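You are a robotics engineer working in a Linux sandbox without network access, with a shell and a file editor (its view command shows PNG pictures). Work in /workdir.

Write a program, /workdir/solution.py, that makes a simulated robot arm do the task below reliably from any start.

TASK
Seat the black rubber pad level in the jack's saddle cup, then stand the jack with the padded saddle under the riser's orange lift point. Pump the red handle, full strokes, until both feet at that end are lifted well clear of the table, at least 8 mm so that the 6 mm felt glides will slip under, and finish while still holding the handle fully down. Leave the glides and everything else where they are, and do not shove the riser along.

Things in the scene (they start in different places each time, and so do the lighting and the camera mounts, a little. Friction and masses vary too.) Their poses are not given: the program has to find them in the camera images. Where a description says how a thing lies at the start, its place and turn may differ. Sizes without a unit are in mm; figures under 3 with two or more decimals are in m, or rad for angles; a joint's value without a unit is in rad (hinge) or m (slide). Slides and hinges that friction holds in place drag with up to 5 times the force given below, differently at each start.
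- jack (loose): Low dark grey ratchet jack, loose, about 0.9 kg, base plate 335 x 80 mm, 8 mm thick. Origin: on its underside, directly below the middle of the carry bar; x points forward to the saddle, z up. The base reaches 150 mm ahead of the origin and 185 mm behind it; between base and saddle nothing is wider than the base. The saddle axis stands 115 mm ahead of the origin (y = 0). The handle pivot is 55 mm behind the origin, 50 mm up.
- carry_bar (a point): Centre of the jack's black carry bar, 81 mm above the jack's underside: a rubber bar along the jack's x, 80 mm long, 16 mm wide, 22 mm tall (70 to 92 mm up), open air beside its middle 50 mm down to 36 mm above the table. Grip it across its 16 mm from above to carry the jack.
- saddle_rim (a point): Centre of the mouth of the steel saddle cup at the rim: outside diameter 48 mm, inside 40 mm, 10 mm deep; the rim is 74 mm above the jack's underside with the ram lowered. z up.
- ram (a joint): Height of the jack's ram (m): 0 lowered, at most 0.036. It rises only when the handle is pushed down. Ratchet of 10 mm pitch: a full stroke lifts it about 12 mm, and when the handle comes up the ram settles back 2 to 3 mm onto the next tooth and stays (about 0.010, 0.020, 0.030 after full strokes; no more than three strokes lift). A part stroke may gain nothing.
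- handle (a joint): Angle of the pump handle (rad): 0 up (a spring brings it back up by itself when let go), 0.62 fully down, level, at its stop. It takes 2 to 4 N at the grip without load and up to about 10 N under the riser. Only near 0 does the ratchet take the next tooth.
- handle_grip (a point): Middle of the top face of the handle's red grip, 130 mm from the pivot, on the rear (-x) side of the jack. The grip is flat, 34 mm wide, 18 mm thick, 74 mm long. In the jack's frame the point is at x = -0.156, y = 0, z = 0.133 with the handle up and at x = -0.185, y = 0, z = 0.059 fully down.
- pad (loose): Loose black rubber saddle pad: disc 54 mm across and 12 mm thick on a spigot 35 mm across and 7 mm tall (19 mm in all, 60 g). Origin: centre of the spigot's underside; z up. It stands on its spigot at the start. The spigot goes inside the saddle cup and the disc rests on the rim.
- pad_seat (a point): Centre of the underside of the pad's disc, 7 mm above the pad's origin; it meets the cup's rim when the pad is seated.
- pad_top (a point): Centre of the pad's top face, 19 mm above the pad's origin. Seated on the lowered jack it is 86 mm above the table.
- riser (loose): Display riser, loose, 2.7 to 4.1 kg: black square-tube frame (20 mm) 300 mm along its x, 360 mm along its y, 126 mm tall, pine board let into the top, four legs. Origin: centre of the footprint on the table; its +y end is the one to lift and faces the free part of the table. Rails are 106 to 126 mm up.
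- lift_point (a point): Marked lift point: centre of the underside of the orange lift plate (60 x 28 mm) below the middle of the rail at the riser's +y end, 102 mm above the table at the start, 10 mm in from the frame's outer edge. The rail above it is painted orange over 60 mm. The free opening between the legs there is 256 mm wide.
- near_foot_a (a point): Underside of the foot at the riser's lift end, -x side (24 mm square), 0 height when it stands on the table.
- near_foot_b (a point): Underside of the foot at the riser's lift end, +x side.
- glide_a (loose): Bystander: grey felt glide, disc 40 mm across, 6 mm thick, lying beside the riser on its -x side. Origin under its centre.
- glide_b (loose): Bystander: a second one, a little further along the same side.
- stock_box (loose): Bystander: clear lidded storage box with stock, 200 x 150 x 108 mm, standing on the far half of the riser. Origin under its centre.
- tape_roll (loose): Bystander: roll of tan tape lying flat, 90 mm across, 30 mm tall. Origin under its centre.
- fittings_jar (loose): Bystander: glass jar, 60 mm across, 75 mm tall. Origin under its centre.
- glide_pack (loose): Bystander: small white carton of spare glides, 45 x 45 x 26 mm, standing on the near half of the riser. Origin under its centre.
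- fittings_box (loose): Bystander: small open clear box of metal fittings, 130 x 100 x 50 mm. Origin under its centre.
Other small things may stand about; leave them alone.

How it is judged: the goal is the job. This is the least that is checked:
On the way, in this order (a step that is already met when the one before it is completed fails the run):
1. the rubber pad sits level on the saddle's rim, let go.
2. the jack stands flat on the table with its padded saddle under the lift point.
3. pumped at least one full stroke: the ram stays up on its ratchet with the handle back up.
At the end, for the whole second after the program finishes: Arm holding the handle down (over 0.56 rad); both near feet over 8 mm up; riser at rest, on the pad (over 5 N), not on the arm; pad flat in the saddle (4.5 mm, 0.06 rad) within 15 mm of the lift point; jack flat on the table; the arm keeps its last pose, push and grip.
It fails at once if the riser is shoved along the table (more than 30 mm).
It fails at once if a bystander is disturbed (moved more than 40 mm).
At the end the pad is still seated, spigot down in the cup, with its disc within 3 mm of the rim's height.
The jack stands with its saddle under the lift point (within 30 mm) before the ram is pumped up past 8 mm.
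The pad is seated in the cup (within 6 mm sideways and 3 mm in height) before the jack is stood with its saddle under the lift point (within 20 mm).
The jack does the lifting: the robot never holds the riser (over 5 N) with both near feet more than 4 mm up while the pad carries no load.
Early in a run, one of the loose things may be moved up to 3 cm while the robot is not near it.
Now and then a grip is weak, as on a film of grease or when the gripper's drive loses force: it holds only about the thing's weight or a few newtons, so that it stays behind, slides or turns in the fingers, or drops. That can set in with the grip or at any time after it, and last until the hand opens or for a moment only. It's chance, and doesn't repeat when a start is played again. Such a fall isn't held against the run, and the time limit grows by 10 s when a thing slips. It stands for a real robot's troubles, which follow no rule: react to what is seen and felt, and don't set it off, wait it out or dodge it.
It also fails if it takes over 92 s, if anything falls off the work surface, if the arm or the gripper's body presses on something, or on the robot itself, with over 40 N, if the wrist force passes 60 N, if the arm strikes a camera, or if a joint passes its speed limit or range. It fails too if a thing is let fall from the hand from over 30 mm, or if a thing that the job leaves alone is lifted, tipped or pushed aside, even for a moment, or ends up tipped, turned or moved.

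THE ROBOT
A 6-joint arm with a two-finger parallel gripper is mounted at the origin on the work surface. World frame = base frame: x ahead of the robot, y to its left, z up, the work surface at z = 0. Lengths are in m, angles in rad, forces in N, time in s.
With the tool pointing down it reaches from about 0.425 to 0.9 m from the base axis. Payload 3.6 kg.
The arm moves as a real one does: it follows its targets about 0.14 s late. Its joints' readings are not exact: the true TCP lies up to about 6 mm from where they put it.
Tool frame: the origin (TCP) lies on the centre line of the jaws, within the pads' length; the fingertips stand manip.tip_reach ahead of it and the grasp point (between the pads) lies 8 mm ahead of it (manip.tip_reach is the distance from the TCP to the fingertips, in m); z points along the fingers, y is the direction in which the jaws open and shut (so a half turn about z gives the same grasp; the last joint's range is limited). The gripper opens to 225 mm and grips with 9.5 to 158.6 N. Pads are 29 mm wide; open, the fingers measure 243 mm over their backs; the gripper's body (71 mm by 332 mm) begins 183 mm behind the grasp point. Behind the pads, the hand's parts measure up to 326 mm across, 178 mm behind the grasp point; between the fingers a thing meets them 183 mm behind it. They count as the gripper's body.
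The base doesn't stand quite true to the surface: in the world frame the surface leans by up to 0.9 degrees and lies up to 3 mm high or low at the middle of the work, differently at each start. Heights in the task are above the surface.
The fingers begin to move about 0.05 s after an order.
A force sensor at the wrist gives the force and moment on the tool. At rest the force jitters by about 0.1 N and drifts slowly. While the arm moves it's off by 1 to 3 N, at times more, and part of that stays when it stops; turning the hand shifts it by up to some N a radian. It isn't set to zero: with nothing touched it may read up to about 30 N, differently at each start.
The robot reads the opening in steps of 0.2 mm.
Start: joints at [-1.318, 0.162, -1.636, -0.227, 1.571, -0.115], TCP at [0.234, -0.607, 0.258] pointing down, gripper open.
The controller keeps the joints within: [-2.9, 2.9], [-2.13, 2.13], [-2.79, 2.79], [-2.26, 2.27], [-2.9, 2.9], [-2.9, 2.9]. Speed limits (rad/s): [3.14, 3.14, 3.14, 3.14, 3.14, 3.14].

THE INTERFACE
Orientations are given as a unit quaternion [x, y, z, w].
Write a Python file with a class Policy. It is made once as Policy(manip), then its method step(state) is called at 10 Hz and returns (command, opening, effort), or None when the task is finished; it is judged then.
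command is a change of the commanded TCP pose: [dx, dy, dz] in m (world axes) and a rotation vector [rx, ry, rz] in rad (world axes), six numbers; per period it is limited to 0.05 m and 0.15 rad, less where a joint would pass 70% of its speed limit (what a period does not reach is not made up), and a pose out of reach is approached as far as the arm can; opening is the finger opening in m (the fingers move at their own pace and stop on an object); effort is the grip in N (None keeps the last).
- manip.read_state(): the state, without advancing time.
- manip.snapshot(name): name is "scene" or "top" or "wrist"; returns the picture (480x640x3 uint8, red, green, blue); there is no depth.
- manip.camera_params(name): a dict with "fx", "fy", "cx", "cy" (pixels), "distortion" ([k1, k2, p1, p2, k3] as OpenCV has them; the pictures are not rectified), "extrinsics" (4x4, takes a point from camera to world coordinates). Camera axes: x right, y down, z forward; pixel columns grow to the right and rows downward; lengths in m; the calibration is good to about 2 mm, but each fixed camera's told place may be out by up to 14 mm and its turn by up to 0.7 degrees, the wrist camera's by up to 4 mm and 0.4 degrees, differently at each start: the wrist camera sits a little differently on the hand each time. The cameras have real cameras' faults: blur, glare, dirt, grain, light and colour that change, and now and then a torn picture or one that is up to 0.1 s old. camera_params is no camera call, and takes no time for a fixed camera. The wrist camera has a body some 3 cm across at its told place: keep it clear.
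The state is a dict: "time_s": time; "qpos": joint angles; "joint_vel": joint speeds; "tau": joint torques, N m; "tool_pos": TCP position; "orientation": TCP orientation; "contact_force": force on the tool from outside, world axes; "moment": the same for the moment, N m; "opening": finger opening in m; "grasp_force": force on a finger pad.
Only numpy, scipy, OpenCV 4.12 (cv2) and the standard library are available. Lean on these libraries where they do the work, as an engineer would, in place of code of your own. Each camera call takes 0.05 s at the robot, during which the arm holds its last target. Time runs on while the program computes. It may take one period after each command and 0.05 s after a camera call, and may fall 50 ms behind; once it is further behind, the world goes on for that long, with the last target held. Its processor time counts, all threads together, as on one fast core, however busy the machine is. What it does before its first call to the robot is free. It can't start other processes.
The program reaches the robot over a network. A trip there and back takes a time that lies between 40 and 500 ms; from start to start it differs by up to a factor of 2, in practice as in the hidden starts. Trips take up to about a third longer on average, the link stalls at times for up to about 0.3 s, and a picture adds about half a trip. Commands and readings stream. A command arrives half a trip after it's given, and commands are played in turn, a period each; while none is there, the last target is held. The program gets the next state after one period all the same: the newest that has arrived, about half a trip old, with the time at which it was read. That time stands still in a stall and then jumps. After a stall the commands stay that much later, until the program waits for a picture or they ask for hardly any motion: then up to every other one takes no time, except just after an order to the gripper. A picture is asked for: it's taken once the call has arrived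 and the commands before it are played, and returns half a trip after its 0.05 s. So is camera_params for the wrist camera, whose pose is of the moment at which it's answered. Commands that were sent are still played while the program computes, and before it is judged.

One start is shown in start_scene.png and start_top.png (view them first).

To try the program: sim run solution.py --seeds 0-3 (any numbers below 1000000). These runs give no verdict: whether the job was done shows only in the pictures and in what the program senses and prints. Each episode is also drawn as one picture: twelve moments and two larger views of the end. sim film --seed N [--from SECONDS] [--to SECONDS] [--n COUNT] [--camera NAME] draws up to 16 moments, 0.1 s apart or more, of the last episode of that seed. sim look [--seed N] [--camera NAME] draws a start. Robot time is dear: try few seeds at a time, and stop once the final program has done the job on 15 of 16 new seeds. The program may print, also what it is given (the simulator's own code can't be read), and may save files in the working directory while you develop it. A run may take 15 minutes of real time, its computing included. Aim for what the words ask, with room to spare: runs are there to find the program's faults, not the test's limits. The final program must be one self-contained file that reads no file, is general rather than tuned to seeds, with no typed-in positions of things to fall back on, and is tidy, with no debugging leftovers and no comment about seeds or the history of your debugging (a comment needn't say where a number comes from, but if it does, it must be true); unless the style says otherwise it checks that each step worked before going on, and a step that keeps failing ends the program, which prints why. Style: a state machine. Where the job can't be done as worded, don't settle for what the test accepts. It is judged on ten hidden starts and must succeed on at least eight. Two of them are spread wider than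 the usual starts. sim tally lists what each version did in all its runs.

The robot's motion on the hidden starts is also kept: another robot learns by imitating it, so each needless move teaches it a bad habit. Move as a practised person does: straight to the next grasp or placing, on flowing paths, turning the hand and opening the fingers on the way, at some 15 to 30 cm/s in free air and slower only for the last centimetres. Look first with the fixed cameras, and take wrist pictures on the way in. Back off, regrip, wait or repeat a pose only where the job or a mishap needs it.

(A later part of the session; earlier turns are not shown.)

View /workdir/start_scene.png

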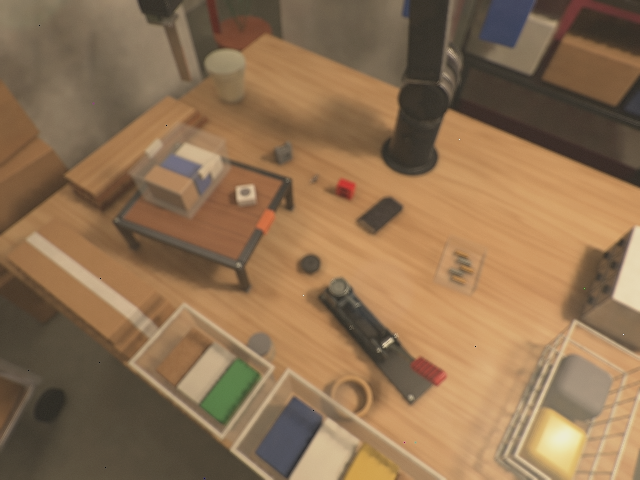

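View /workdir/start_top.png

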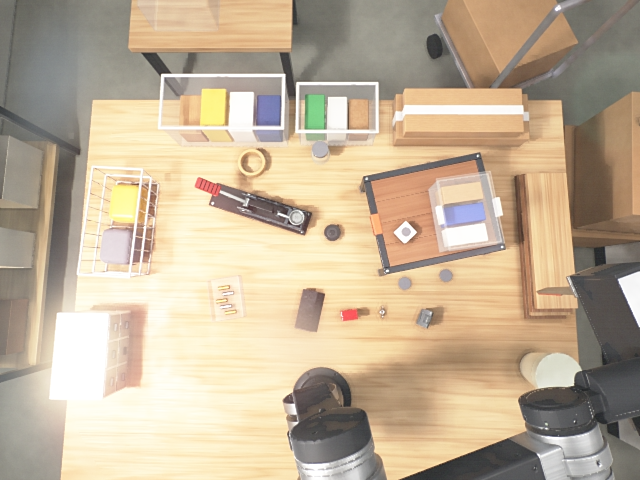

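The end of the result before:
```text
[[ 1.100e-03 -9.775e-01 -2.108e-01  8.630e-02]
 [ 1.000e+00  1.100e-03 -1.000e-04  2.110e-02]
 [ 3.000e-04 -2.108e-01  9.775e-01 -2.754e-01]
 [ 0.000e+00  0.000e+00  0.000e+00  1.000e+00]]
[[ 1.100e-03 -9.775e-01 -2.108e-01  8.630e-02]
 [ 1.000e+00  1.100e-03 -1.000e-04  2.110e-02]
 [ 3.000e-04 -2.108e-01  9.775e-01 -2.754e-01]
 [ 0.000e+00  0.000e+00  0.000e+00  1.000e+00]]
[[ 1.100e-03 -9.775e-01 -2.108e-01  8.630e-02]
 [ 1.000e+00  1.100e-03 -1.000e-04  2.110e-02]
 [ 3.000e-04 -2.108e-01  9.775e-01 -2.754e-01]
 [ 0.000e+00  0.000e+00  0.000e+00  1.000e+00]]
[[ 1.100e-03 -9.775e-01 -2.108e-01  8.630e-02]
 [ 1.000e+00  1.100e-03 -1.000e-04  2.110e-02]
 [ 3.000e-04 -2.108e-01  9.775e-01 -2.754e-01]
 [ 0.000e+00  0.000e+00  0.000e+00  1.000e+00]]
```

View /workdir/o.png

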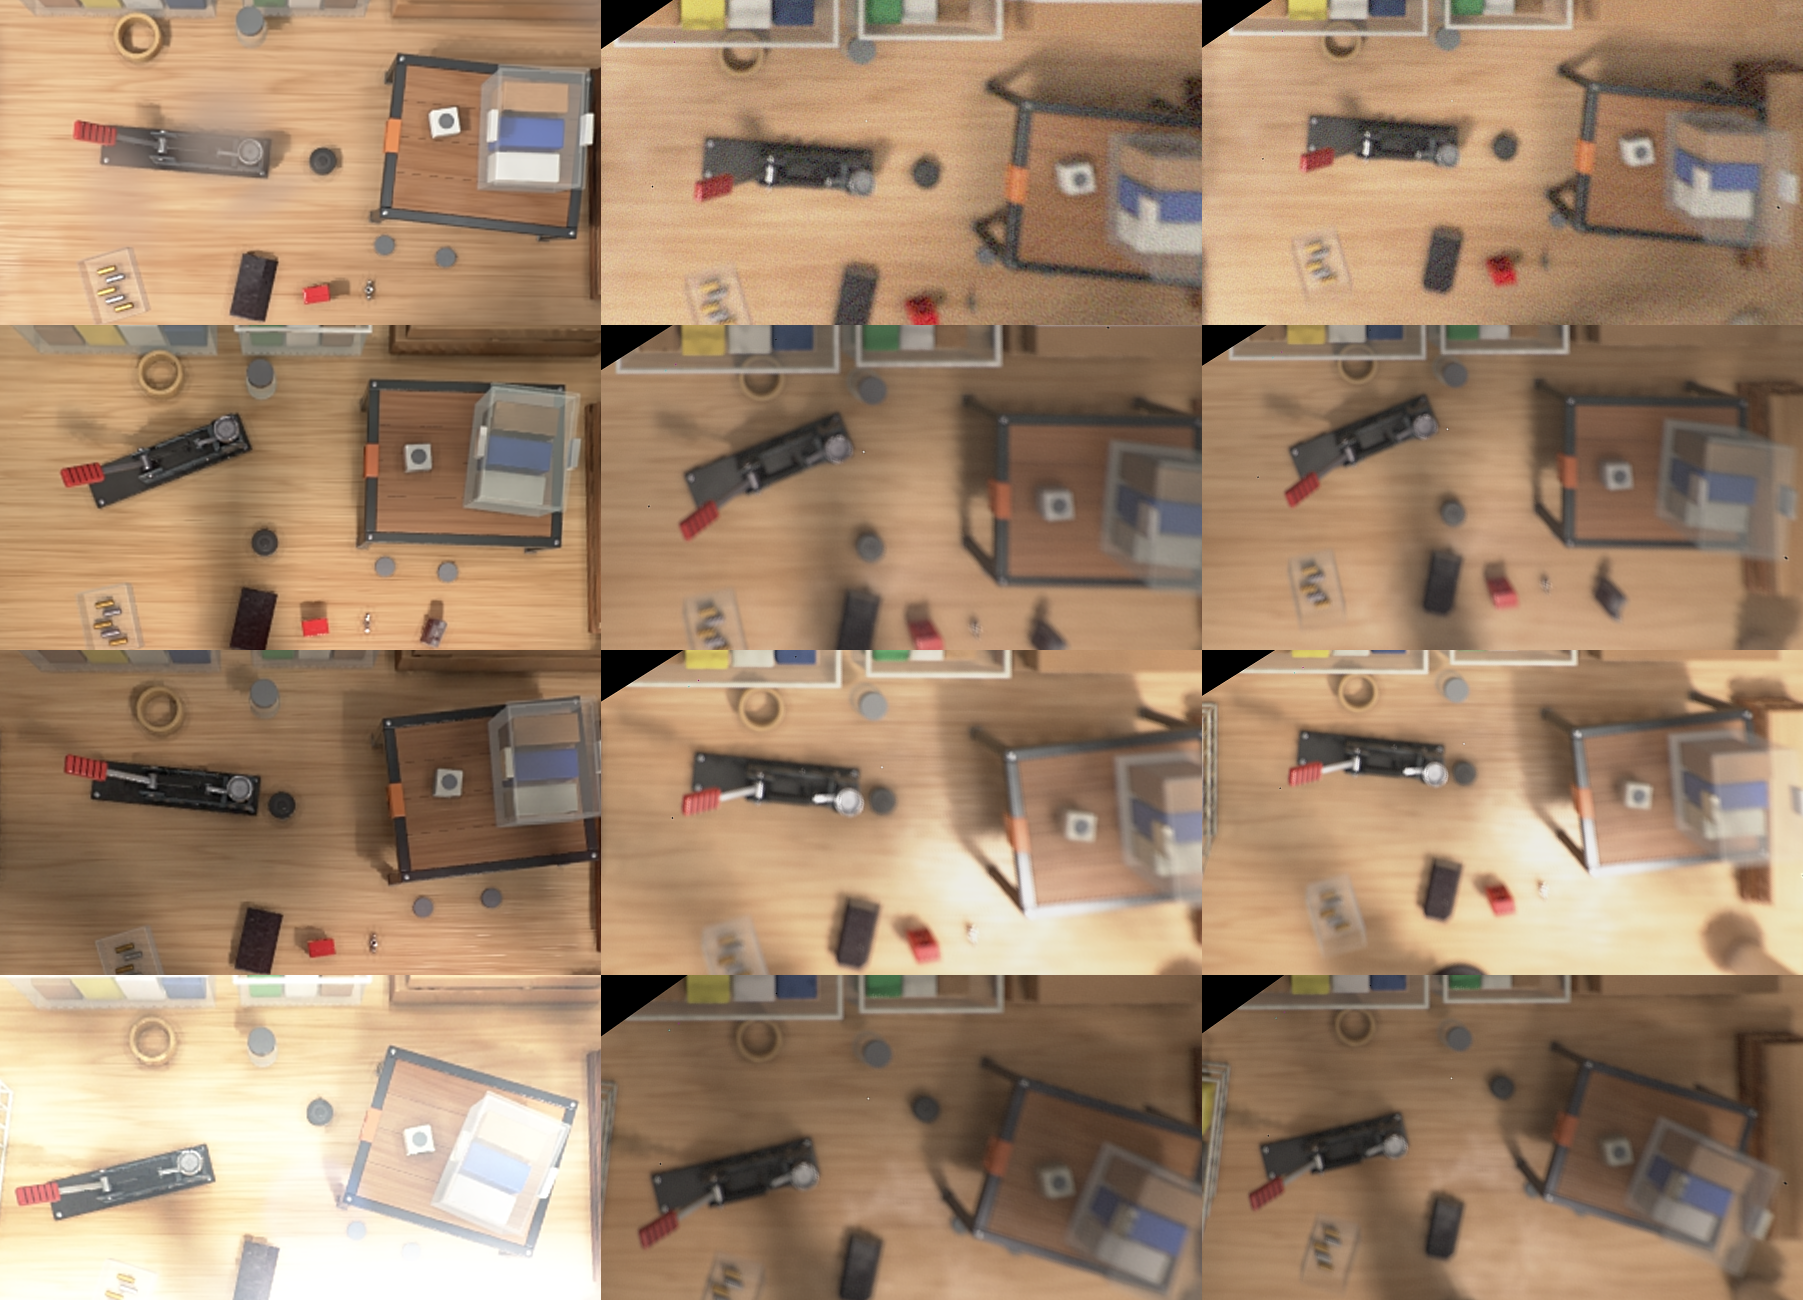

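```bash
cd /workdir; cat > vis.py <<'E'
import cv2
import numpy as np
from scipy.optimize import least_squares
from scipy.spatial.transform import Rotation

cv2.setNumThreads(1)

def turn(yaw):
    c, s = np.cos(yaw), np.sin(yaw)
    return np.array([[c, -s, 0.0], [s, c, 0.0], [0.0, 0.0, 1.0]])

def wrap(a):
    return (a + np.pi) % (2 * np.pi) - np.pi

def place(pose, pts):
    """Points of a thing's own frame in the world; pose is (x, y, z, yaw)."""
    return np.asarray(pts, float) @ turn(pose[3]).T + pose[:3]

def line(a, b, out, step):
    a, b = np.array(a, float), np.array(b, float)
    n = max(2, int(np.linalg.norm(b - a) / step) + 1)
    return np.hstack([np.linspace(a, b, n), np.tile([out[0], out[1], 0.0], (n, 1))])

def ring(x, z, r, n):
    a = np.arange(n) * 2 * np.pi / n
    out = np.stack([np.cos(a), np.sin(a), 0 * a], 1)
    return np.hstack([r * out + [x, 0, z], out])

def jack_outline(step):
    z = 0.008
    return np.vstack([line((-.18, s * .04, z), (.145, s * .04, z), (0, s), step) for s in (-1, 1)] +
                     [line((x, -.034, z), (x, .034, z), (np.sign(x), 0), step / 2) for x in (-.185, .15)])

def riser_outline(step):
    """Origin below the lift point, x pointing into the riser."""
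    z = 0.126
    e = []
    for s in (-1, 1):
        e += [line((-.01, s * .036, z), (-.01, s * .125, z), (-1, 0), step),
              line((.01, s * .036, z), (.01, s * .125, z), (1, 0), step),
              line((.02, s * .15, z), (.16, s * .15, z), (0, s), step),
              line((.02, s * .13, z), (.14, s * .13, z), (0, -s), step)]
    return np.vstack(e)

class View:
    def __init__(self, image, params):
        self.image = image
        self.pose = np.array(params["extrinsics"], float)
        self.f = np.array([params["fx"], params["fy"]])
        self.c = np.array([params["cx"], params["cy"]])
        self.k = np.array(params["distortion"][:2])
        rgb = cv2.GaussianBlur(cv2.medianBlur(image, 3).astype(np.float32), (0, 0), 0.8)
        self.log = np.log(rgb + 10)

    def project(self, pts):
        p = (pts - self.pose[:3, 3]) @ self.pose[:3, :3]
        xy = p[..., :2] / p[..., 2:]
        r2 = np.minimum((xy ** 2).sum(-1, keepdims=True), 2.0)
        return xy * (1 + r2 * (self.k[0] + r2 * self.k[1])) * self.f + self.c

    def sample(self, img, uv):
        shape = uv.shape[:-1]
        m = uv.reshape(-1, shape[-1], 2).astype(np.float32)
        out = cv2.remap(img, m, None, cv2.INTER_LINEAR, borderMode=cv2.BORDER_REPLICATE)
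        return out.reshape(shape + img.shape[2:])

    def plan(self, xs, ys, z):
        """Log colours of a level plane, on a grid."""
        X, Y = np.meshgrid(xs, ys, indexing="ij")
        return self.sample(self.log, self.project(np.stack([X, Y, np.full_like(X, z)], -1)))

    def match(self, edges, poses, gap):
        """How well a dark, grey outline on wood fits at each pose: -1 to 1."""
        c, s = np.cos(poses[:, 3:]), np.sin(poses[:, 3:])
        sides = []
        for side in (gap, -gap):
            p = edges[:, :3] + side * edges[:, 3:]
            w = np.stack([c * p[:, 0] - s * p[:, 1], s * p[:, 0] + c * p[:, 1], 0 * c + p[:, 2]], -1)
            sides.append(self.sample(self.log, self.project((w + poses[:, None, :3]))))
        d = sides[0] - sides[1]
        return (0.6 * np.tanh(d[..., 0] / 0.35) + 0.4 * np.tanh((d[..., 0] - d[..., 2]) / 0.2)).mean(1)

def grid(pose, span, step, yaws=(0.0,)):
    d = np.arange(-span, span + step / 2, step)
    g = np.stack(np.meshgrid(d, d, [0.0], yaws, indexing="ij"), -1).reshape(-1, 4)
    return g + pose

XS, YS = np.arange(0.2, 0.95, 0.004), np.arange(-0.65, 0.65, 0.004)

def peaks(score, count):
    score = score.astype(np.float32)
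    i, j = np.nonzero(score >= cv2.dilate(score, np.ones((11, 11), np.uint8)))
    best = np.argsort(-score[i, j])[:count]
    return np.stack([XS[i[best]], YS[j[best]]], 1)

def blob(img, inner, outer):
    return cv2.GaussianBlur(img, (0, 0), inner) - cv2.GaussianBlur(img, (0, 0), outer)

def polish(view, edges, pose, span, yaw_span, gap):
    yaws = np.linspace(-yaw_span, yaw_span, 5) if yaw_span else (0.0,)
    for k in (1.0, 0.4):
        poses = grid(pose, span * k, span * k / 4, np.multiply(yaws, k))
        score = view.match(edges, poses, gap)
        pose = poses[score.argmax()]
    return pose, score.max()

def find_by_mark(view, edges, mark, colour):
    p = view.plan(XS, YS, mark[2])
    found = []
    yaws = np.radians(np.arange(0, 360, 3.0))
    for xy in peaks(blob(p @ np.float32(colour), 2.5, 8), 6):
        poses = np.stack([xy[0] - mark[0] * np.cos(yaws), xy[1] - mark[0] * np.sin(yaws), 0 * yaws, yaws], 1)
        score = view.match(edges, poses, 0.009)
        found.append((score.max(), poses[score.argmax()]))
    found.sort(key=lambda f: -f[0])
    return max((polish(view, edges, f[1], 0.012, 0.06, 0.005) for f in found[:2]), key=lambda f: f[1])

def find_pads(view):
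    p = view.plan(XS, YS, 0.015)
    e = ring(0, 0.015, 0.0275, 24)
    return [polish(view, e, np.r_[xy, 0, 0], 0.006, 0, 0.006) for xy in peaks(-blob(p[..., 0], 4, 9), 25)]
E
cat > t1.py <<'E'
from vis import *
import pickle,time
np.set_printoptions(precision=3,suppress=True)
for k in range(14):
    d=pickle.load(open('data/p%03d.pkl'%k,'rb'))
    for n in ['top','scene']:
        t=time.process_time();v=View(d[n],d[n+'_p'])
        j=find_by_mark(v,jack_outline(.02),(-.156,0,.13),(1,-1,0))
        r=find_by_mark(v,riser_outline(.02),(0,0,.126),(1,0,-1))
        p=sorted(find_pads(v),key=lambda f:-f[1])[:3]
        print(k,n[:3],j[0][[0,1,3]],'%.2f'%j[1],r[0][[0,1,3]],'%.2f'%r[1],*['%s %.2f'%(a[:2],b) for a,b in p],'%.2f'%(time.process_time()-t))
E
python3 t1.py
```

```text
0 top [0.48  0.211 4.41 ] 0.77 [0.907 0.32  1.749] 0.19 [ 0.483 -0.014] 0.92 [ 0.24  -0.302] 0.78 [ 0.75  -0.004] 0.77 0.07
0 sce [0.498 0.192 4.386] 0.72 [ 0.565 -0.191  4.753] 0.74 [ 0.506 -0.028] 0.88 [ 0.741 -0.034] 0.80 [ 0.252 -0.32 ] 0.69 0.06
1 top [0.548 0.173 4.626] 0.43 [ 0.557 -0.217  4.596] 0.92 [ 0.528 -0.096] 0.92 [ 0.336 -0.339] 0.56 [ 0.696 -0.24 ] 0.52 0.06
1 sce [0.52 0.16 4.62] 0.71 [ 0.536 -0.216  4.618] 0.75 [ 0.506 -0.098] 0.88 [ 0.422 -0.265] 0.62 [0.207 0.053] 0.61 0.06
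2 top [0.5   0.268 4.328] 0.83 [ 0.528 -0.176  4.997] 0.96 [ 0.541 -0.093] 0.94 [ 0.259 -0.318] 0.80 [0.859 0.17 ] 0.66 0.07
2 sce [0.479 0.274 4.324] 0.64 [ 0.519 -0.156  5.027] 0.76 [ 0.53  -0.078] 0.86 [0.722 0.026] 0.66 [ 0.254 -0.299] 0.59 0.07
3 top [0.538 0.312 4.892] 0.41 [ 0.52  -0.223  4.869] 0.91 [ 0.359 -0.424] 0.60 [ 0.344 -0.325] 0.57 [ 0.548 -0.08 ] 0.55 0.07
3 sce [0.54  0.323 4.869] 0.51 [ 0.526 -0.207  4.887] 0.82 [ 0.473 -0.515] 0.62 [ 0.553 -0.065] 0.56 [ 0.447 -0.594] 0.54 0.06
4 top [0.586 0.199 5.091] 0.80 [0.512 0.647 0.022] 0.18 [0.415 0.021] 0.94 [0.754 0.031] 0.71 [0.512 0.34 ] 0.68 0.06
4 sce [0.583 0.198 5.079] 0.75 [ 0.558 -0.183  4.702] 0.70 [0.412 0.017] 0.71 [0.722 0.01 ] 0.67 [ 0.224 -0.336] 0.61 0.06
5 top [0.495 0.259 4.439] 0.81 [ 0.54  -0.232  4.537] 0.94 [ 0.531 -0.082] 0.92 [0.758 0.007] 0.66 [0.305 0.022] 0.52 0.07
5 sce [0.49  0.256 4.439] 0.72 [ 0.549 -0.235  4.573] 0.70 [ 0.537 -0.089] 0.85 [ 0.477 -0.552] 0.62 [ 0.432 -0.29 ] 0.53 0.07
6 top [0.538 0.229 4.63 ] 0.82 [ 0.54  -0.202  4.817] 0.94 [ 0.594 -0.009] 0.95 [0.735 0.08 ] 0.73 [ 0.244 -0.328] 0.73 0.07
6 sce [0.548 0.235 4.626] 0.70 [ 0.551 -0.196  4.827] 0.77 [ 0.607 -0.003] 0.84 [ 0.248 -0.33 ] 0.71 [ 0.372 -0.263] 0.57 0.07
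7 top [0.513 0.251 5.142] 0.80 [0.903 0.116 1.498] 0.19 [0.568 0.023] 0.89 [ 0.246 -0.322] 0.72 [0.431 0.387] 0.64 0.07
7 sce [0.501 0.26  5.127] 0.73 [ 0.564 -0.111  4.857] 0.82 [0.558 0.033] 0.93 [0.208 0.064] 0.58 [0.725 0.014] 0.57 0.07
8 top [0.576 0.184 4.608] 0.80 [ 0.533 -0.221  4.829] 0.93 [ 0.539 -0.012] 0.95 [0.762 0.023] 0.66 [0.569 0.334] 0.62 0.07
8 sce [0.586 0.184 4.597] 0.70 [ 0.548 -0.209  4.817] 0.37 [ 0.553 -0.01 ] 0.79 [0.248 0.052] 0.54 [0.846 0.181] 0.51 0.07
9 top [0.604 0.252 4.892] 0.64 [ 0.289 -0.082  4.628] 0.21 [ 0.528 -0.022] 0.84 [0.919 0.21 ] 0.49 [0.317 0.038] 0.45 0.07
9 sce [0.584 0.253 4.881] 0.71 [ 0.548 -0.146  4.62 ] 0.74 [ 0.512 -0.016] 0.90 [ 0.427 -0.432] 0.59 [ 0.43  -0.194] 0.55 0.07
10 top [0.585 0.238 4.753] 0.82 [ 0.424 -0.429  0.021] 0.14 [0.478 0.044] 0.95 [ 0.246 -0.317] 0.82 [0.73  0.015] 0.67 0.07
10 sce [0.587 0.25  4.735] 0.76 [ 0.619 -0.165  4.451] 0.75 [0.482 0.056] 0.87 [ 0.24  -0.313] 0.67 [ 0.496 -0.471] 0.56 0.07
11 top [0.44  0.275 4.944] 0.75 [0.412 0.405 0.307] 0.14 [ 0.575 -0.089] 0.73 [0.717 0.028] 0.67 [0.388 0.415] 0.60 0.07
11 sce [0.45  0.265 4.94 ] 0.69 [ 0.541 -0.178  4.416] 0.66 [ 0.585 -0.096] 0.84 [0.695 0.001] 0.73 [0.225 0.046] 0.60 0.07
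12 top [ 0.432 -0.433  1.668] 0.22 [ 0.277 -0.071  0.322] 0.13 [ 0.494 -0.003] 0.90 [ 0.245 -0.306] 0.77 [0.842 0.198] 0.55 0.07
12 sce [0.505 0.198 4.551] 0.72 [ 0.57  -0.154  4.829] 0.49 [ 0.503 -0.011] 0.78 [ 0.251 -0.319] 0.70 [ 0.393 -0.215] 0.56 0.07
13 top [0.575 0.275 4.851] 0.80 [ 0.51  -0.164  5.057] 0.87 [ 0.601 -0.03 ] 0.93 [ 0.777 -0.001] 0.72 [0.572 0.138] 0.56 0.07
13 sce [0.556 0.264 4.829] 0.75 [ 0.494 -0.167  5.079] 0.69 [ 0.586 -0.035] 0.89 [ 0.728 -0.026] 0.65 [ 0.364 -0.235] 0.62 0.07
```

```bash
cd /workdir; python3 - <<'E'
s=open('vis.py').read()
s=s.replace("(0.6 * np.tanh(d[..., 0] / 0.35) + 0.4 * np.tanh((d[..., 0] - d[..., 2]) / 0.2))","(0.7 * np.tanh(d[..., 1] / 0.45) + 0.3 * np.tanh((d[..., 1] - d[..., 2]) / 0.15))")
s=s[:s.index("def find_by_mark")]+'''
def agree(views, edges, guesses, yaw_span):
    """The guess that the views back best, each being allowed its own small offset."""
    best = None, -1.0
    for guess in guesses:
        fits = [polish(v, edges, guess, 0.024, yaw_span, 0.006) for v in views]
        score = np.array([f[1] for f in fits])
        if score.mean() > best[1]:
            weight = np.maximum(score, 0.01) ** 4
            best = np.average([f[0] for f in fits], 0, weight), score.mean()
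    return best

def find_by_mark(views, edges, mark):
    guesses = []
    yaws = np.radians(np.arange(0, 360, 3.0))
    for view in views:
        p = view.plan(XS, YS, mark[2])
        found = []
        for xy in peaks(blob(p[..., 0] - p[..., 1], 2.5, 8), 14):
            poses = np.stack([xy[0] - mark[0] * np.cos(yaws), xy[1] - mark[0] * np.sin(yaws), 0 * yaws, yaws], 1)
            score = view.match(edges, poses, 0.009)
            found.append((score.max(), poses[score.argmax()]))
        guesses += [f[1] for f in sorted(found, key=lambda f: -f[0])[:2]]
    return agree(views, edges, guesses, 0.06)

def find_pads(views):
    e = ring(0, 0.015, 0.0275, 24)
    g=[]
    for view in views:
        p = view.plan(XS, YS, 0.015)
        f = [polish(view, e, np.r_[xy, 0, 0], 0.006, 0, 0.006) for xy in peaks(-blob(p[..., 1], 4, 9), 25)]
        g += [a for a,b in sorted(f,key=lambda f:-f[1])[:4]]
    return [agree(views,e,[x],0) for x in g]
'''
open('vis.py','w').write(s)
E
cat > t1.py <<'E'
from vis import *
import pickle,time
np.set_printoptions(precision=3,suppress=True)
for k in range(14):
    d=pickle.load(open('data/p%03d.pkl'%k,'rb'))
    t=time.process_time();v=[View(d[n],d[n+'_p']) for n in ['top','scene']]
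    j=find_by_mark(v,jack_outline(.02),(-.156,0,.13))
    r=find_by_mark(v,riser_outline(.02),(0,0,.126))
    p=sorted(find_pads(v),key=lambda f:-f[1])[:4]
    print(k,j[0][[0,1,3]],'%.2f'%j[1],r[0][[0,1,3]],'%.2f'%r[1],*['%s %.2f'%(a[:2],b) for a,b in p],'%.2f'%(time.process_time()-t))
E
python3 t1.py
```

```text
0 [0.483 0.207 4.406] 0.68 [ 0.549 -0.185  4.746] 0.56 [ 0.491 -0.018] 0.79 [ 0.492 -0.019] 0.79 [ 0.256 -0.075] 0.66 [ 0.256 -0.075] 0.66 0.24
1 [0.533 0.162 4.635] 0.53 [ 0.552 -0.216  4.606] 0.61 [ 0.52  -0.097] 0.76 [ 0.52  -0.096] 0.76 [ 0.24  -0.086] 0.64 [ 0.245 -0.086] 0.62 0.23
2 [0.491 0.271 4.322] 0.68 [ 0.525 -0.173  5.015] 0.72 [ 0.537 -0.088] 0.76 [ 0.537 -0.089] 0.75 [ 0.257 -0.077] 0.74 [ 0.256 -0.077] 0.74 0.22
3 [0.539 0.317 4.899] 0.75 [ 0.523 -0.215  4.873] 0.79 [ 0.55  -0.073] 0.85 [ 0.55  -0.073] 0.85 [ 0.257 -0.089] 0.73 [ 0.257 -0.089] 0.73 0.21
4 [0.585 0.198 5.073] 0.68 [ 0.556 -0.177  4.691] 0.57 [0.416 0.021] 0.65 [0.416 0.021] 0.65 [ 0.25  -0.082] 0.60 [ 0.25  -0.081] 0.60 0.20
5 [0.494 0.258 4.437] 0.68 [ 0.539 -0.232  4.553] 0.66 [ 0.533 -0.085] 0.80 [ 0.534 -0.084] 0.79 [ 0.248 -0.096] 0.69 [ 0.249 -0.096] 0.68 0.20
6 [0.539 0.23  4.646] 0.64 [ 0.542 -0.201  4.821] 0.71 [ 0.597 -0.008] 0.72 [ 0.598 -0.008] 0.71 [ 0.248 -0.329] 0.59 [ 0.249 -0.329] 0.59 0.19
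7 [0.511 0.253 5.136] 0.72 [ 0.57  -0.116  4.857] 0.66 [0.563 0.028] 0.78 [0.563 0.029] 0.78 [ 0.242 -0.084] 0.66 [ 0.242 -0.083] 0.66 0.21
8 [0.576 0.183 4.615] 0.68 [ 0.534 -0.222  4.825] 0.50 [ 0.542 -0.011] 0.70 [ 0.542 -0.012] 0.70 [ 0.262 -0.091] 0.61 [ 0.263 -0.091] 0.61 0.21
9 [0.599 0.25  4.892] 0.63 [ 0.56  -0.153  4.609] 0.67 [ 0.521 -0.019] 0.75 [ 0.521 -0.02 ] 0.75 [ 0.248 -0.081] 0.62 [ 0.247 -0.08 ] 0.62 0.21
10 [0.586 0.24  4.761] 0.70 [ 0.613 -0.177  4.443] 0.62 [0.48  0.048] 0.81 [0.479 0.048] 0.81 [ 0.255 -0.079] 0.68 [ 0.256 -0.078] 0.68 0.20
11 [0.444 0.272 4.952] 0.61 [ 0.532 -0.175  4.424] 0.47 [ 0.581 -0.093] 0.60 [ 0.58  -0.093] 0.60 [0.37  0.423] 0.46 [0.427 0.293] 0.37 0.21
12 [0.501 0.206 4.559] 0.66 [ 0.563 -0.148  4.812] 0.39 [ 0.496 -0.005] 0.66 [ 0.496 -0.005] 0.66 [ 0.256 -0.082] 0.63 [ 0.255 -0.081] 0.63 0.20
13 [0.568 0.27  4.843] 0.66 [ 0.506 -0.164  5.056] 0.58 [ 0.595 -0.032] 0.73 [ 0.596 -0.031] 0.73 [ 0.25  -0.083] 0.69 [ 0.25  -0.083] 0.69 0.21
```

```bash
cd /workdir; sed -i 's/0.7 \* np.tanh(d\[..., 1\] \/ 0.45)/0.7 * np.tanh(d[..., 0] \/ 0.45)/; s/-blob(p\[..., 1\], 4, 9)/-blob(p[..., 0], 4, 9)/' vis.py; python3 t1.py; mkdir -p d2; cat vis.py > ex.py; cat >> ex.py <<'E'
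import pickle,os
np.set_printoptions(precision=4,suppress=True,linewidth=150)
def down(yaw): return Rotation.from_euler("xz",[np.pi,yaw])
class Policy:
    def __init__(s,m): s.m=m; s.g=s.run(); s.open=0.225; s.log=[]; s.pics=[]
    def step(s,st):
        s.st=st; s.log.append(st)
        return next(s.g,None)
    def move(s,*way):
        t=[0.];P=[s.cmd]
        for p,v in way:
            p=np.array(p,float);t.append(t[-1]+max(np.linalg.norm(p[:3]-P[-1][:3])/v,abs(p[3]-P[-1][3])/1.0,.01));P.append(p)
        tt=np.arange(-.5,t[-1]+.6,.1);P=np.array(P)
        w=np.hanning(7)[1:-1];w/=w.sum()
        Q=np.stack([np.convolve(np.interp(tt,t,P[:,i]),w,'valid') for i in range(4)],1)
        for q in Q[1:]:
            d=q-s.cmd; s.cmd=q
            yield np.r_[d[:3],0,0,d[3]],s.open,None
    def pic(s,name):
        for i in range(2):
            a=s.st; im=s.m.snapshot('wrist'); b=s.m.read_state(); p=s.m.camera_params('wrist'); c=s.m.read_state()
            s.pics.append((name,im,p,b))
            print(name,a['time_s'],b['time_s'],c['time_s'],s.cmd,a['tool_pos']-s.cmd[:3],b['tool_pos']-s.cmd[:3],c['tool_pos']-s.cmd[:3],c['contact_force'],c['opening'])
        print(c['qpos'], (Rotation.from_quat(c['orientation'])*down(s.cmd[3]).inv()).as_rotvec())
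    def run(s):
        x=Rotation.from_quat(s.st['orientation']).as_matrix()[:,0]
        s.cmd=np.r_[s.st['tool_pos'],np.arctan2(x[1],x[0])]
        v=[View(s.m.snapshot(n),s.m.camera_params(n)) for n in ['top','scene']]
        j=find_by_mark(v,jack_outline(.02),(-.156,0,.13))[0]
        r=find_by_mark(v,riser_outline(.02),(0,0,.126))[0]
        p=max(find_pads(v),key=lambda f:f[1])[0]
        j[3]=wrap(j[3]);r[3]=wrap(r[3])
        s.open=.09
        yield from s.move(([.45,-.25,.27,j[3]],.3),([p[0],p[1],.22,j[3]],.3),([p[0],p[1],.11,j[3]],.2)); s.pic('pad')
        s.open=.054
        c=place(j,[.115,0,.15])
        yield from s.move(([p[0],p[1],.15,j[3]],.2),([*c,j[3]],.2)); s.pic('cup')
        s.open=.06
        yield from s.move(([j[0],j[1],.17,j[3]],.2)); s.pic('bar')
        s.open=.016
        yield from s.move(([*place(r,[-.16,0,.16]),r[3]],.2)); s.pic('riser')
        pickle.dump(dict(j=j,r=r,p=p,pics=s.pics,log=s.log),open('/workdir/d2/%d.pkl'%len(os.listdir('/workdir/d2')),'wb'))
E
sim run ex.py --seeds 3-4
```

```text
0 [0.485 0.205 4.404] 0.74 [ 0.549 -0.185  4.744] 0.74 [ 0.492 -0.019] 0.84 [ 0.493 -0.02 ] 0.84 [ 0.745 -0.019] 0.67 [ 0.745 -0.02 ] 0.67 0.23
1 [0.53  0.161 4.628] 0.60 [ 0.552 -0.216  4.606] 0.77 [ 0.519 -0.097] 0.82 [ 0.519 -0.096] 0.82 [0.217 0.047] 0.52 [0.218 0.049] 0.51 0.23
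2 [0.492 0.271 4.327] 0.74 [ 0.526 -0.17   5.003] 0.82 [ 0.537 -0.088] 0.83 [ 0.537 -0.088] 0.83 [ 0.258 -0.314] 0.61 [ 0.259 -0.313] 0.61 0.22
3 [0.539 0.316 4.894] 0.68 [ 0.523 -0.216  4.873] 0.85 [ 0.551 -0.073] 0.78 [ 0.55  -0.074] 0.78 [0.235 0.045] 0.50 [0.303 0.021] 0.47 0.21
4 [0.584 0.198 5.079] 0.74 [ 0.557 -0.178  4.691] 0.73 [0.415 0.02 ] 0.73 [0.415 0.021] 0.73 [ 0.234 -0.323] 0.60 [ 0.234 -0.322] 0.60 0.21
5 [0.494 0.259 4.439] 0.73 [ 0.54  -0.233  4.555] 0.77 [ 0.533 -0.085] 0.83 [ 0.533 -0.085] 0.83 [ 0.744 -0.002] 0.54 [0.228 0.042] 0.53 0.22
6 [0.54  0.231 4.633] 0.72 [ 0.543 -0.2    4.821] 0.81 [ 0.598 -0.007] 0.80 [ 0.598 -0.007] 0.80 [ 0.247 -0.329] 0.65 [ 0.248 -0.33 ] 0.65 0.22
7 [0.51  0.254 5.133] 0.76 [ 0.57  -0.116  4.857] 0.79 [0.563 0.028] 0.84 [0.562 0.028] 0.84 [ 0.245 -0.32 ] 0.51 [0.22  0.061] 0.51 0.21
8 [0.577 0.183 4.61 ] 0.73 [ 0.534 -0.221  4.817] 0.59 [ 0.542 -0.012] 0.78 [ 0.543 -0.012] 0.78 [0.754 0.017] 0.51 [0.844 0.168] 0.50 0.21
9 [0.596 0.251 4.887] 0.67 [ 0.558 -0.152  4.615] 0.78 [ 0.52  -0.019] 0.81 [ 0.52  -0.019] 0.80 [0.229 0.058] 0.50 [0.303 0.038] 0.46 0.22
10 [0.585 0.242 4.751] 0.76 [ 0.614 -0.176  4.445] 0.77 [0.479 0.049] 0.85 [0.479 0.048] 0.85 [ 0.244 -0.316] 0.65 [ 0.244 -0.316] 0.65 0.22
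11 [0.444 0.272 4.948] 0.68 [ 0.533 -0.175  4.424] 0.62 [ 0.581 -0.094] 0.69 [ 0.581 -0.093] 0.69 [0.704 0.013] 0.57 [0.704 0.011] 0.56 0.23
12 [0.502 0.205 4.558] 0.73 [ 0.564 -0.15   4.802] 0.55 [ 0.497 -0.005] 0.75 [ 0.497 -0.006] 0.75 [ 0.248 -0.31 ] 0.66 [ 0.248 -0.309] 0.66 0.23
13 [0.567 0.27  4.84 ] 0.74 [ 0.506 -0.164  5.066] 0.72 [ 0.595 -0.031] 0.82 [ 0.595 -0.032] 0.82 [0.579 0.14 ] 0.50 [ 0.368 -0.234] 0.48 0.22
seed 3: ran (12.8 s, 0.19 s of it while the program computed)
  peaks (forces smoothed over 0.04 s; joint_speed as a share of its limit): {'wrist_N': 3.62, 'joint_speed': 0.22}
  printed:
    pad 3.7667 3.925 4.0 [ 0.5506 -0.0731  0.11   -1.3847] [ 0.0006 -0.0006  0.0056] [ 0.0004 -0.0006  0.0023] [ 0.0003 -0.0005  0.0017] [4.1391 0.0623 0.4446] 0.09008999999999999
    pad 3.7667 4.15 4.2167 [ 0.5506 -0.0731  0.11   -1.3847] [ 0.0006 -0.0006  0.0056] [ 0.0002 -0.0003  0.001 ] [ 0.0002 -0.0002  0.0008] [4.1083 0.0816 0.4357] 0.09008999999999999
    [-0.2674  0.1172 -2.1724 -0.7193  1.5708  1.1171] [-0.0001 -0.0004  0.0002]
    cup 6.4167 6.575 6.6417 [ 0.5604  0.204   0.15   -1.3847] [-0.0002 -0.0035  0.0015] [-0.     -0.0006  0.0008] [ 0.     -0.0004  0.0007] [3.9009 0.1388 0.6636] 0.054054
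    cup 6.4167 6.7917 6.8667 [ 0.5604  0.204   0.15   -1.3847] [-0.0002 -0.0035  0.0015] [ 0.0001 -0.0004  0.0006] [ 0.0001 -0.0004  0.0006] [3.9476 0.088  0.6858] 0.054054
    [ 0.2227  0.1413 -1.9988 -0.5693  1.5708  1.6077] [ 0.     -0.0001 -0.0003]
    bar 8.0667 8.2167 8.2833 [ 0.5391  0.317   0.17   -1.3847] [ 0.0005 -0.0029  0.0001] [ 0.0001 -0.0005  0.0005] [ 0.0001 -0.0004  0.0005] [ 4.0358 -0.1385  0.2269] 0.059994
    bar 8.0667 8.4417 8.5083 [ 0.5391  0.317   0.17   -1.3847] [ 0.0005 -0.0029  0.0001] [ 0.0001 -0.0004  0.0005] [ 0.0001 -0.0004  0.0005] [ 3.9572 -0.6138  0.0809] 0.059994
    [ 0.4111  0.179  -1.885  -0.4931  1.5708  1.7961] [-0.      0.0001 -0.0003]
    riser 11.0083 11.1667 11.2417 [ 0.4955 -0.0578  0.16   -1.4039] [0.0003 0.0032 0.0005] [-0.      0.0001  0.0005] [ 0.     -0.0001  0.0005] [ 4.0234 -0.2143  0.3973] 0.016038
    riser 11.0083 11.3917 11.4667 [ 0.4955 -0.0578  0.16   -1.4039] [0.0003 0.0032 0.0005] [ 0.     -0.0001  0.0005] [ 0.0001 -0.0001  0.0005] [ 3.9475 -0.0133  0.2466] 0.016038
    [-0.2669 -0.0996 -2.2129 -0.5424  1.5708  1.1368] [ 0.     -0.      0.0002]
seed 4: ran (12.25 s, 0.19 s of it while the program computed)
  peaks (forces smoothed over 0.04 s; joint_speed as a share of its limit): {'wrist_N': 3.33, 'joint_speed': 0.24}
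  printed:
    pad 3.9667 4.3083 4.3833 [ 0.4153  0.0216  0.11   -1.2043] [ 0.0007 -0.0004  0.0068] [ 0.0003 -0.0003  0.0013] [ 0.0003 -0.0003  0.001 ] [-9.9509 -0.9216 -2.8539] 0.09008999999999999
    pad 3.9667 4.5417 4.6083 [ 0.4153  0.0216  0.11   -1.2043] [ 0.0007 -0.0004  0.0068] [ 0.0001 -0.0003  0.0007] [ 0.0001 -0.0003  0.0006] [-9.7465 -0.9964 -2.679 ] 0.09008999999999999
    [-0.1294 -0.2305 -2.4886 -0.6875  1.5708  1.0749] [-0.     -0.0002 -0.    ]
    cup 6.6083 6.7667 6.8417 [ 0.6255  0.091   0.15   -1.2043] [-0.002  -0.0006  0.0001] [-0.0004 -0.0003  0.0004] [-0.0002 -0.0003  0.0005] [-9.5066 -0.8508 -2.8056] 0.054054
    cup 6.6083 7.0 7.075 [ 0.6255  0.091   0.15   -1.2043] [-0.002  -0.0006  0.0001] [-0.     -0.0003  0.0005] [ 0.     -0.0003  0.0005] [-9.6266 -1.1057 -2.594 ] 0.054054
    [ 0.0254  0.2178 -1.9022 -0.5494  1.5708  1.2297] [ 0.     -0.0001 -0.    ]
    bar 8.275 8.4417 8.5167 [ 0.5843  0.1984  0.17   -1.2043] [ 0.0005 -0.0031 -0.0008] [-0.0008 -0.0007 -0.0005] [-0.0009 -0.0006 -0.0005] [-10.0054  -0.5103  -2.8057] 0.059994
    bar 8.275 8.675 8.75 [ 0.5843  0.1984  0.17   -1.2043] [ 0.0005 -0.0031 -0.0008] [-0.0009 -0.0006 -0.0005] [-0.0009 -0.0006 -0.0005] [-9.759  -0.5491 -2.9309] 0.059994
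    [ 0.2051  0.1609 -1.9093 -0.4976  1.5708  1.4097] [-0.0004  0.0018 -0.0003]
    riser 10.45 10.6167 10.6917 [ 0.5599 -0.0178  0.16   -1.5918] [0.0004 0.0033 0.0008] [0.     0.0001 0.0005] [ 0.     -0.0001  0.0005] [-10.0354  -0.6014  -2.8194] 0.016038
    riser 10.45 10.85 10.9167 [ 0.5599 -0.0178  0.16   -1.5918] [0.0004 0.0033 0.0008] [ 0.0001 -0.0001  0.0005] [ 0.0001 -0.0001  0.0005] [-9.8991 -0.2283 -2.8167] 0.016038
    [-0.1658  0.0472 -2.0716 -0.548   1.5708  1.4263] [ 0.      0.0001 -0.0003]
seed 3 drawn, picture: /workdir/pics/film_16_3.png
seed 4 drawn, picture: /workdir/pics/film_16_4.png
2 run
```

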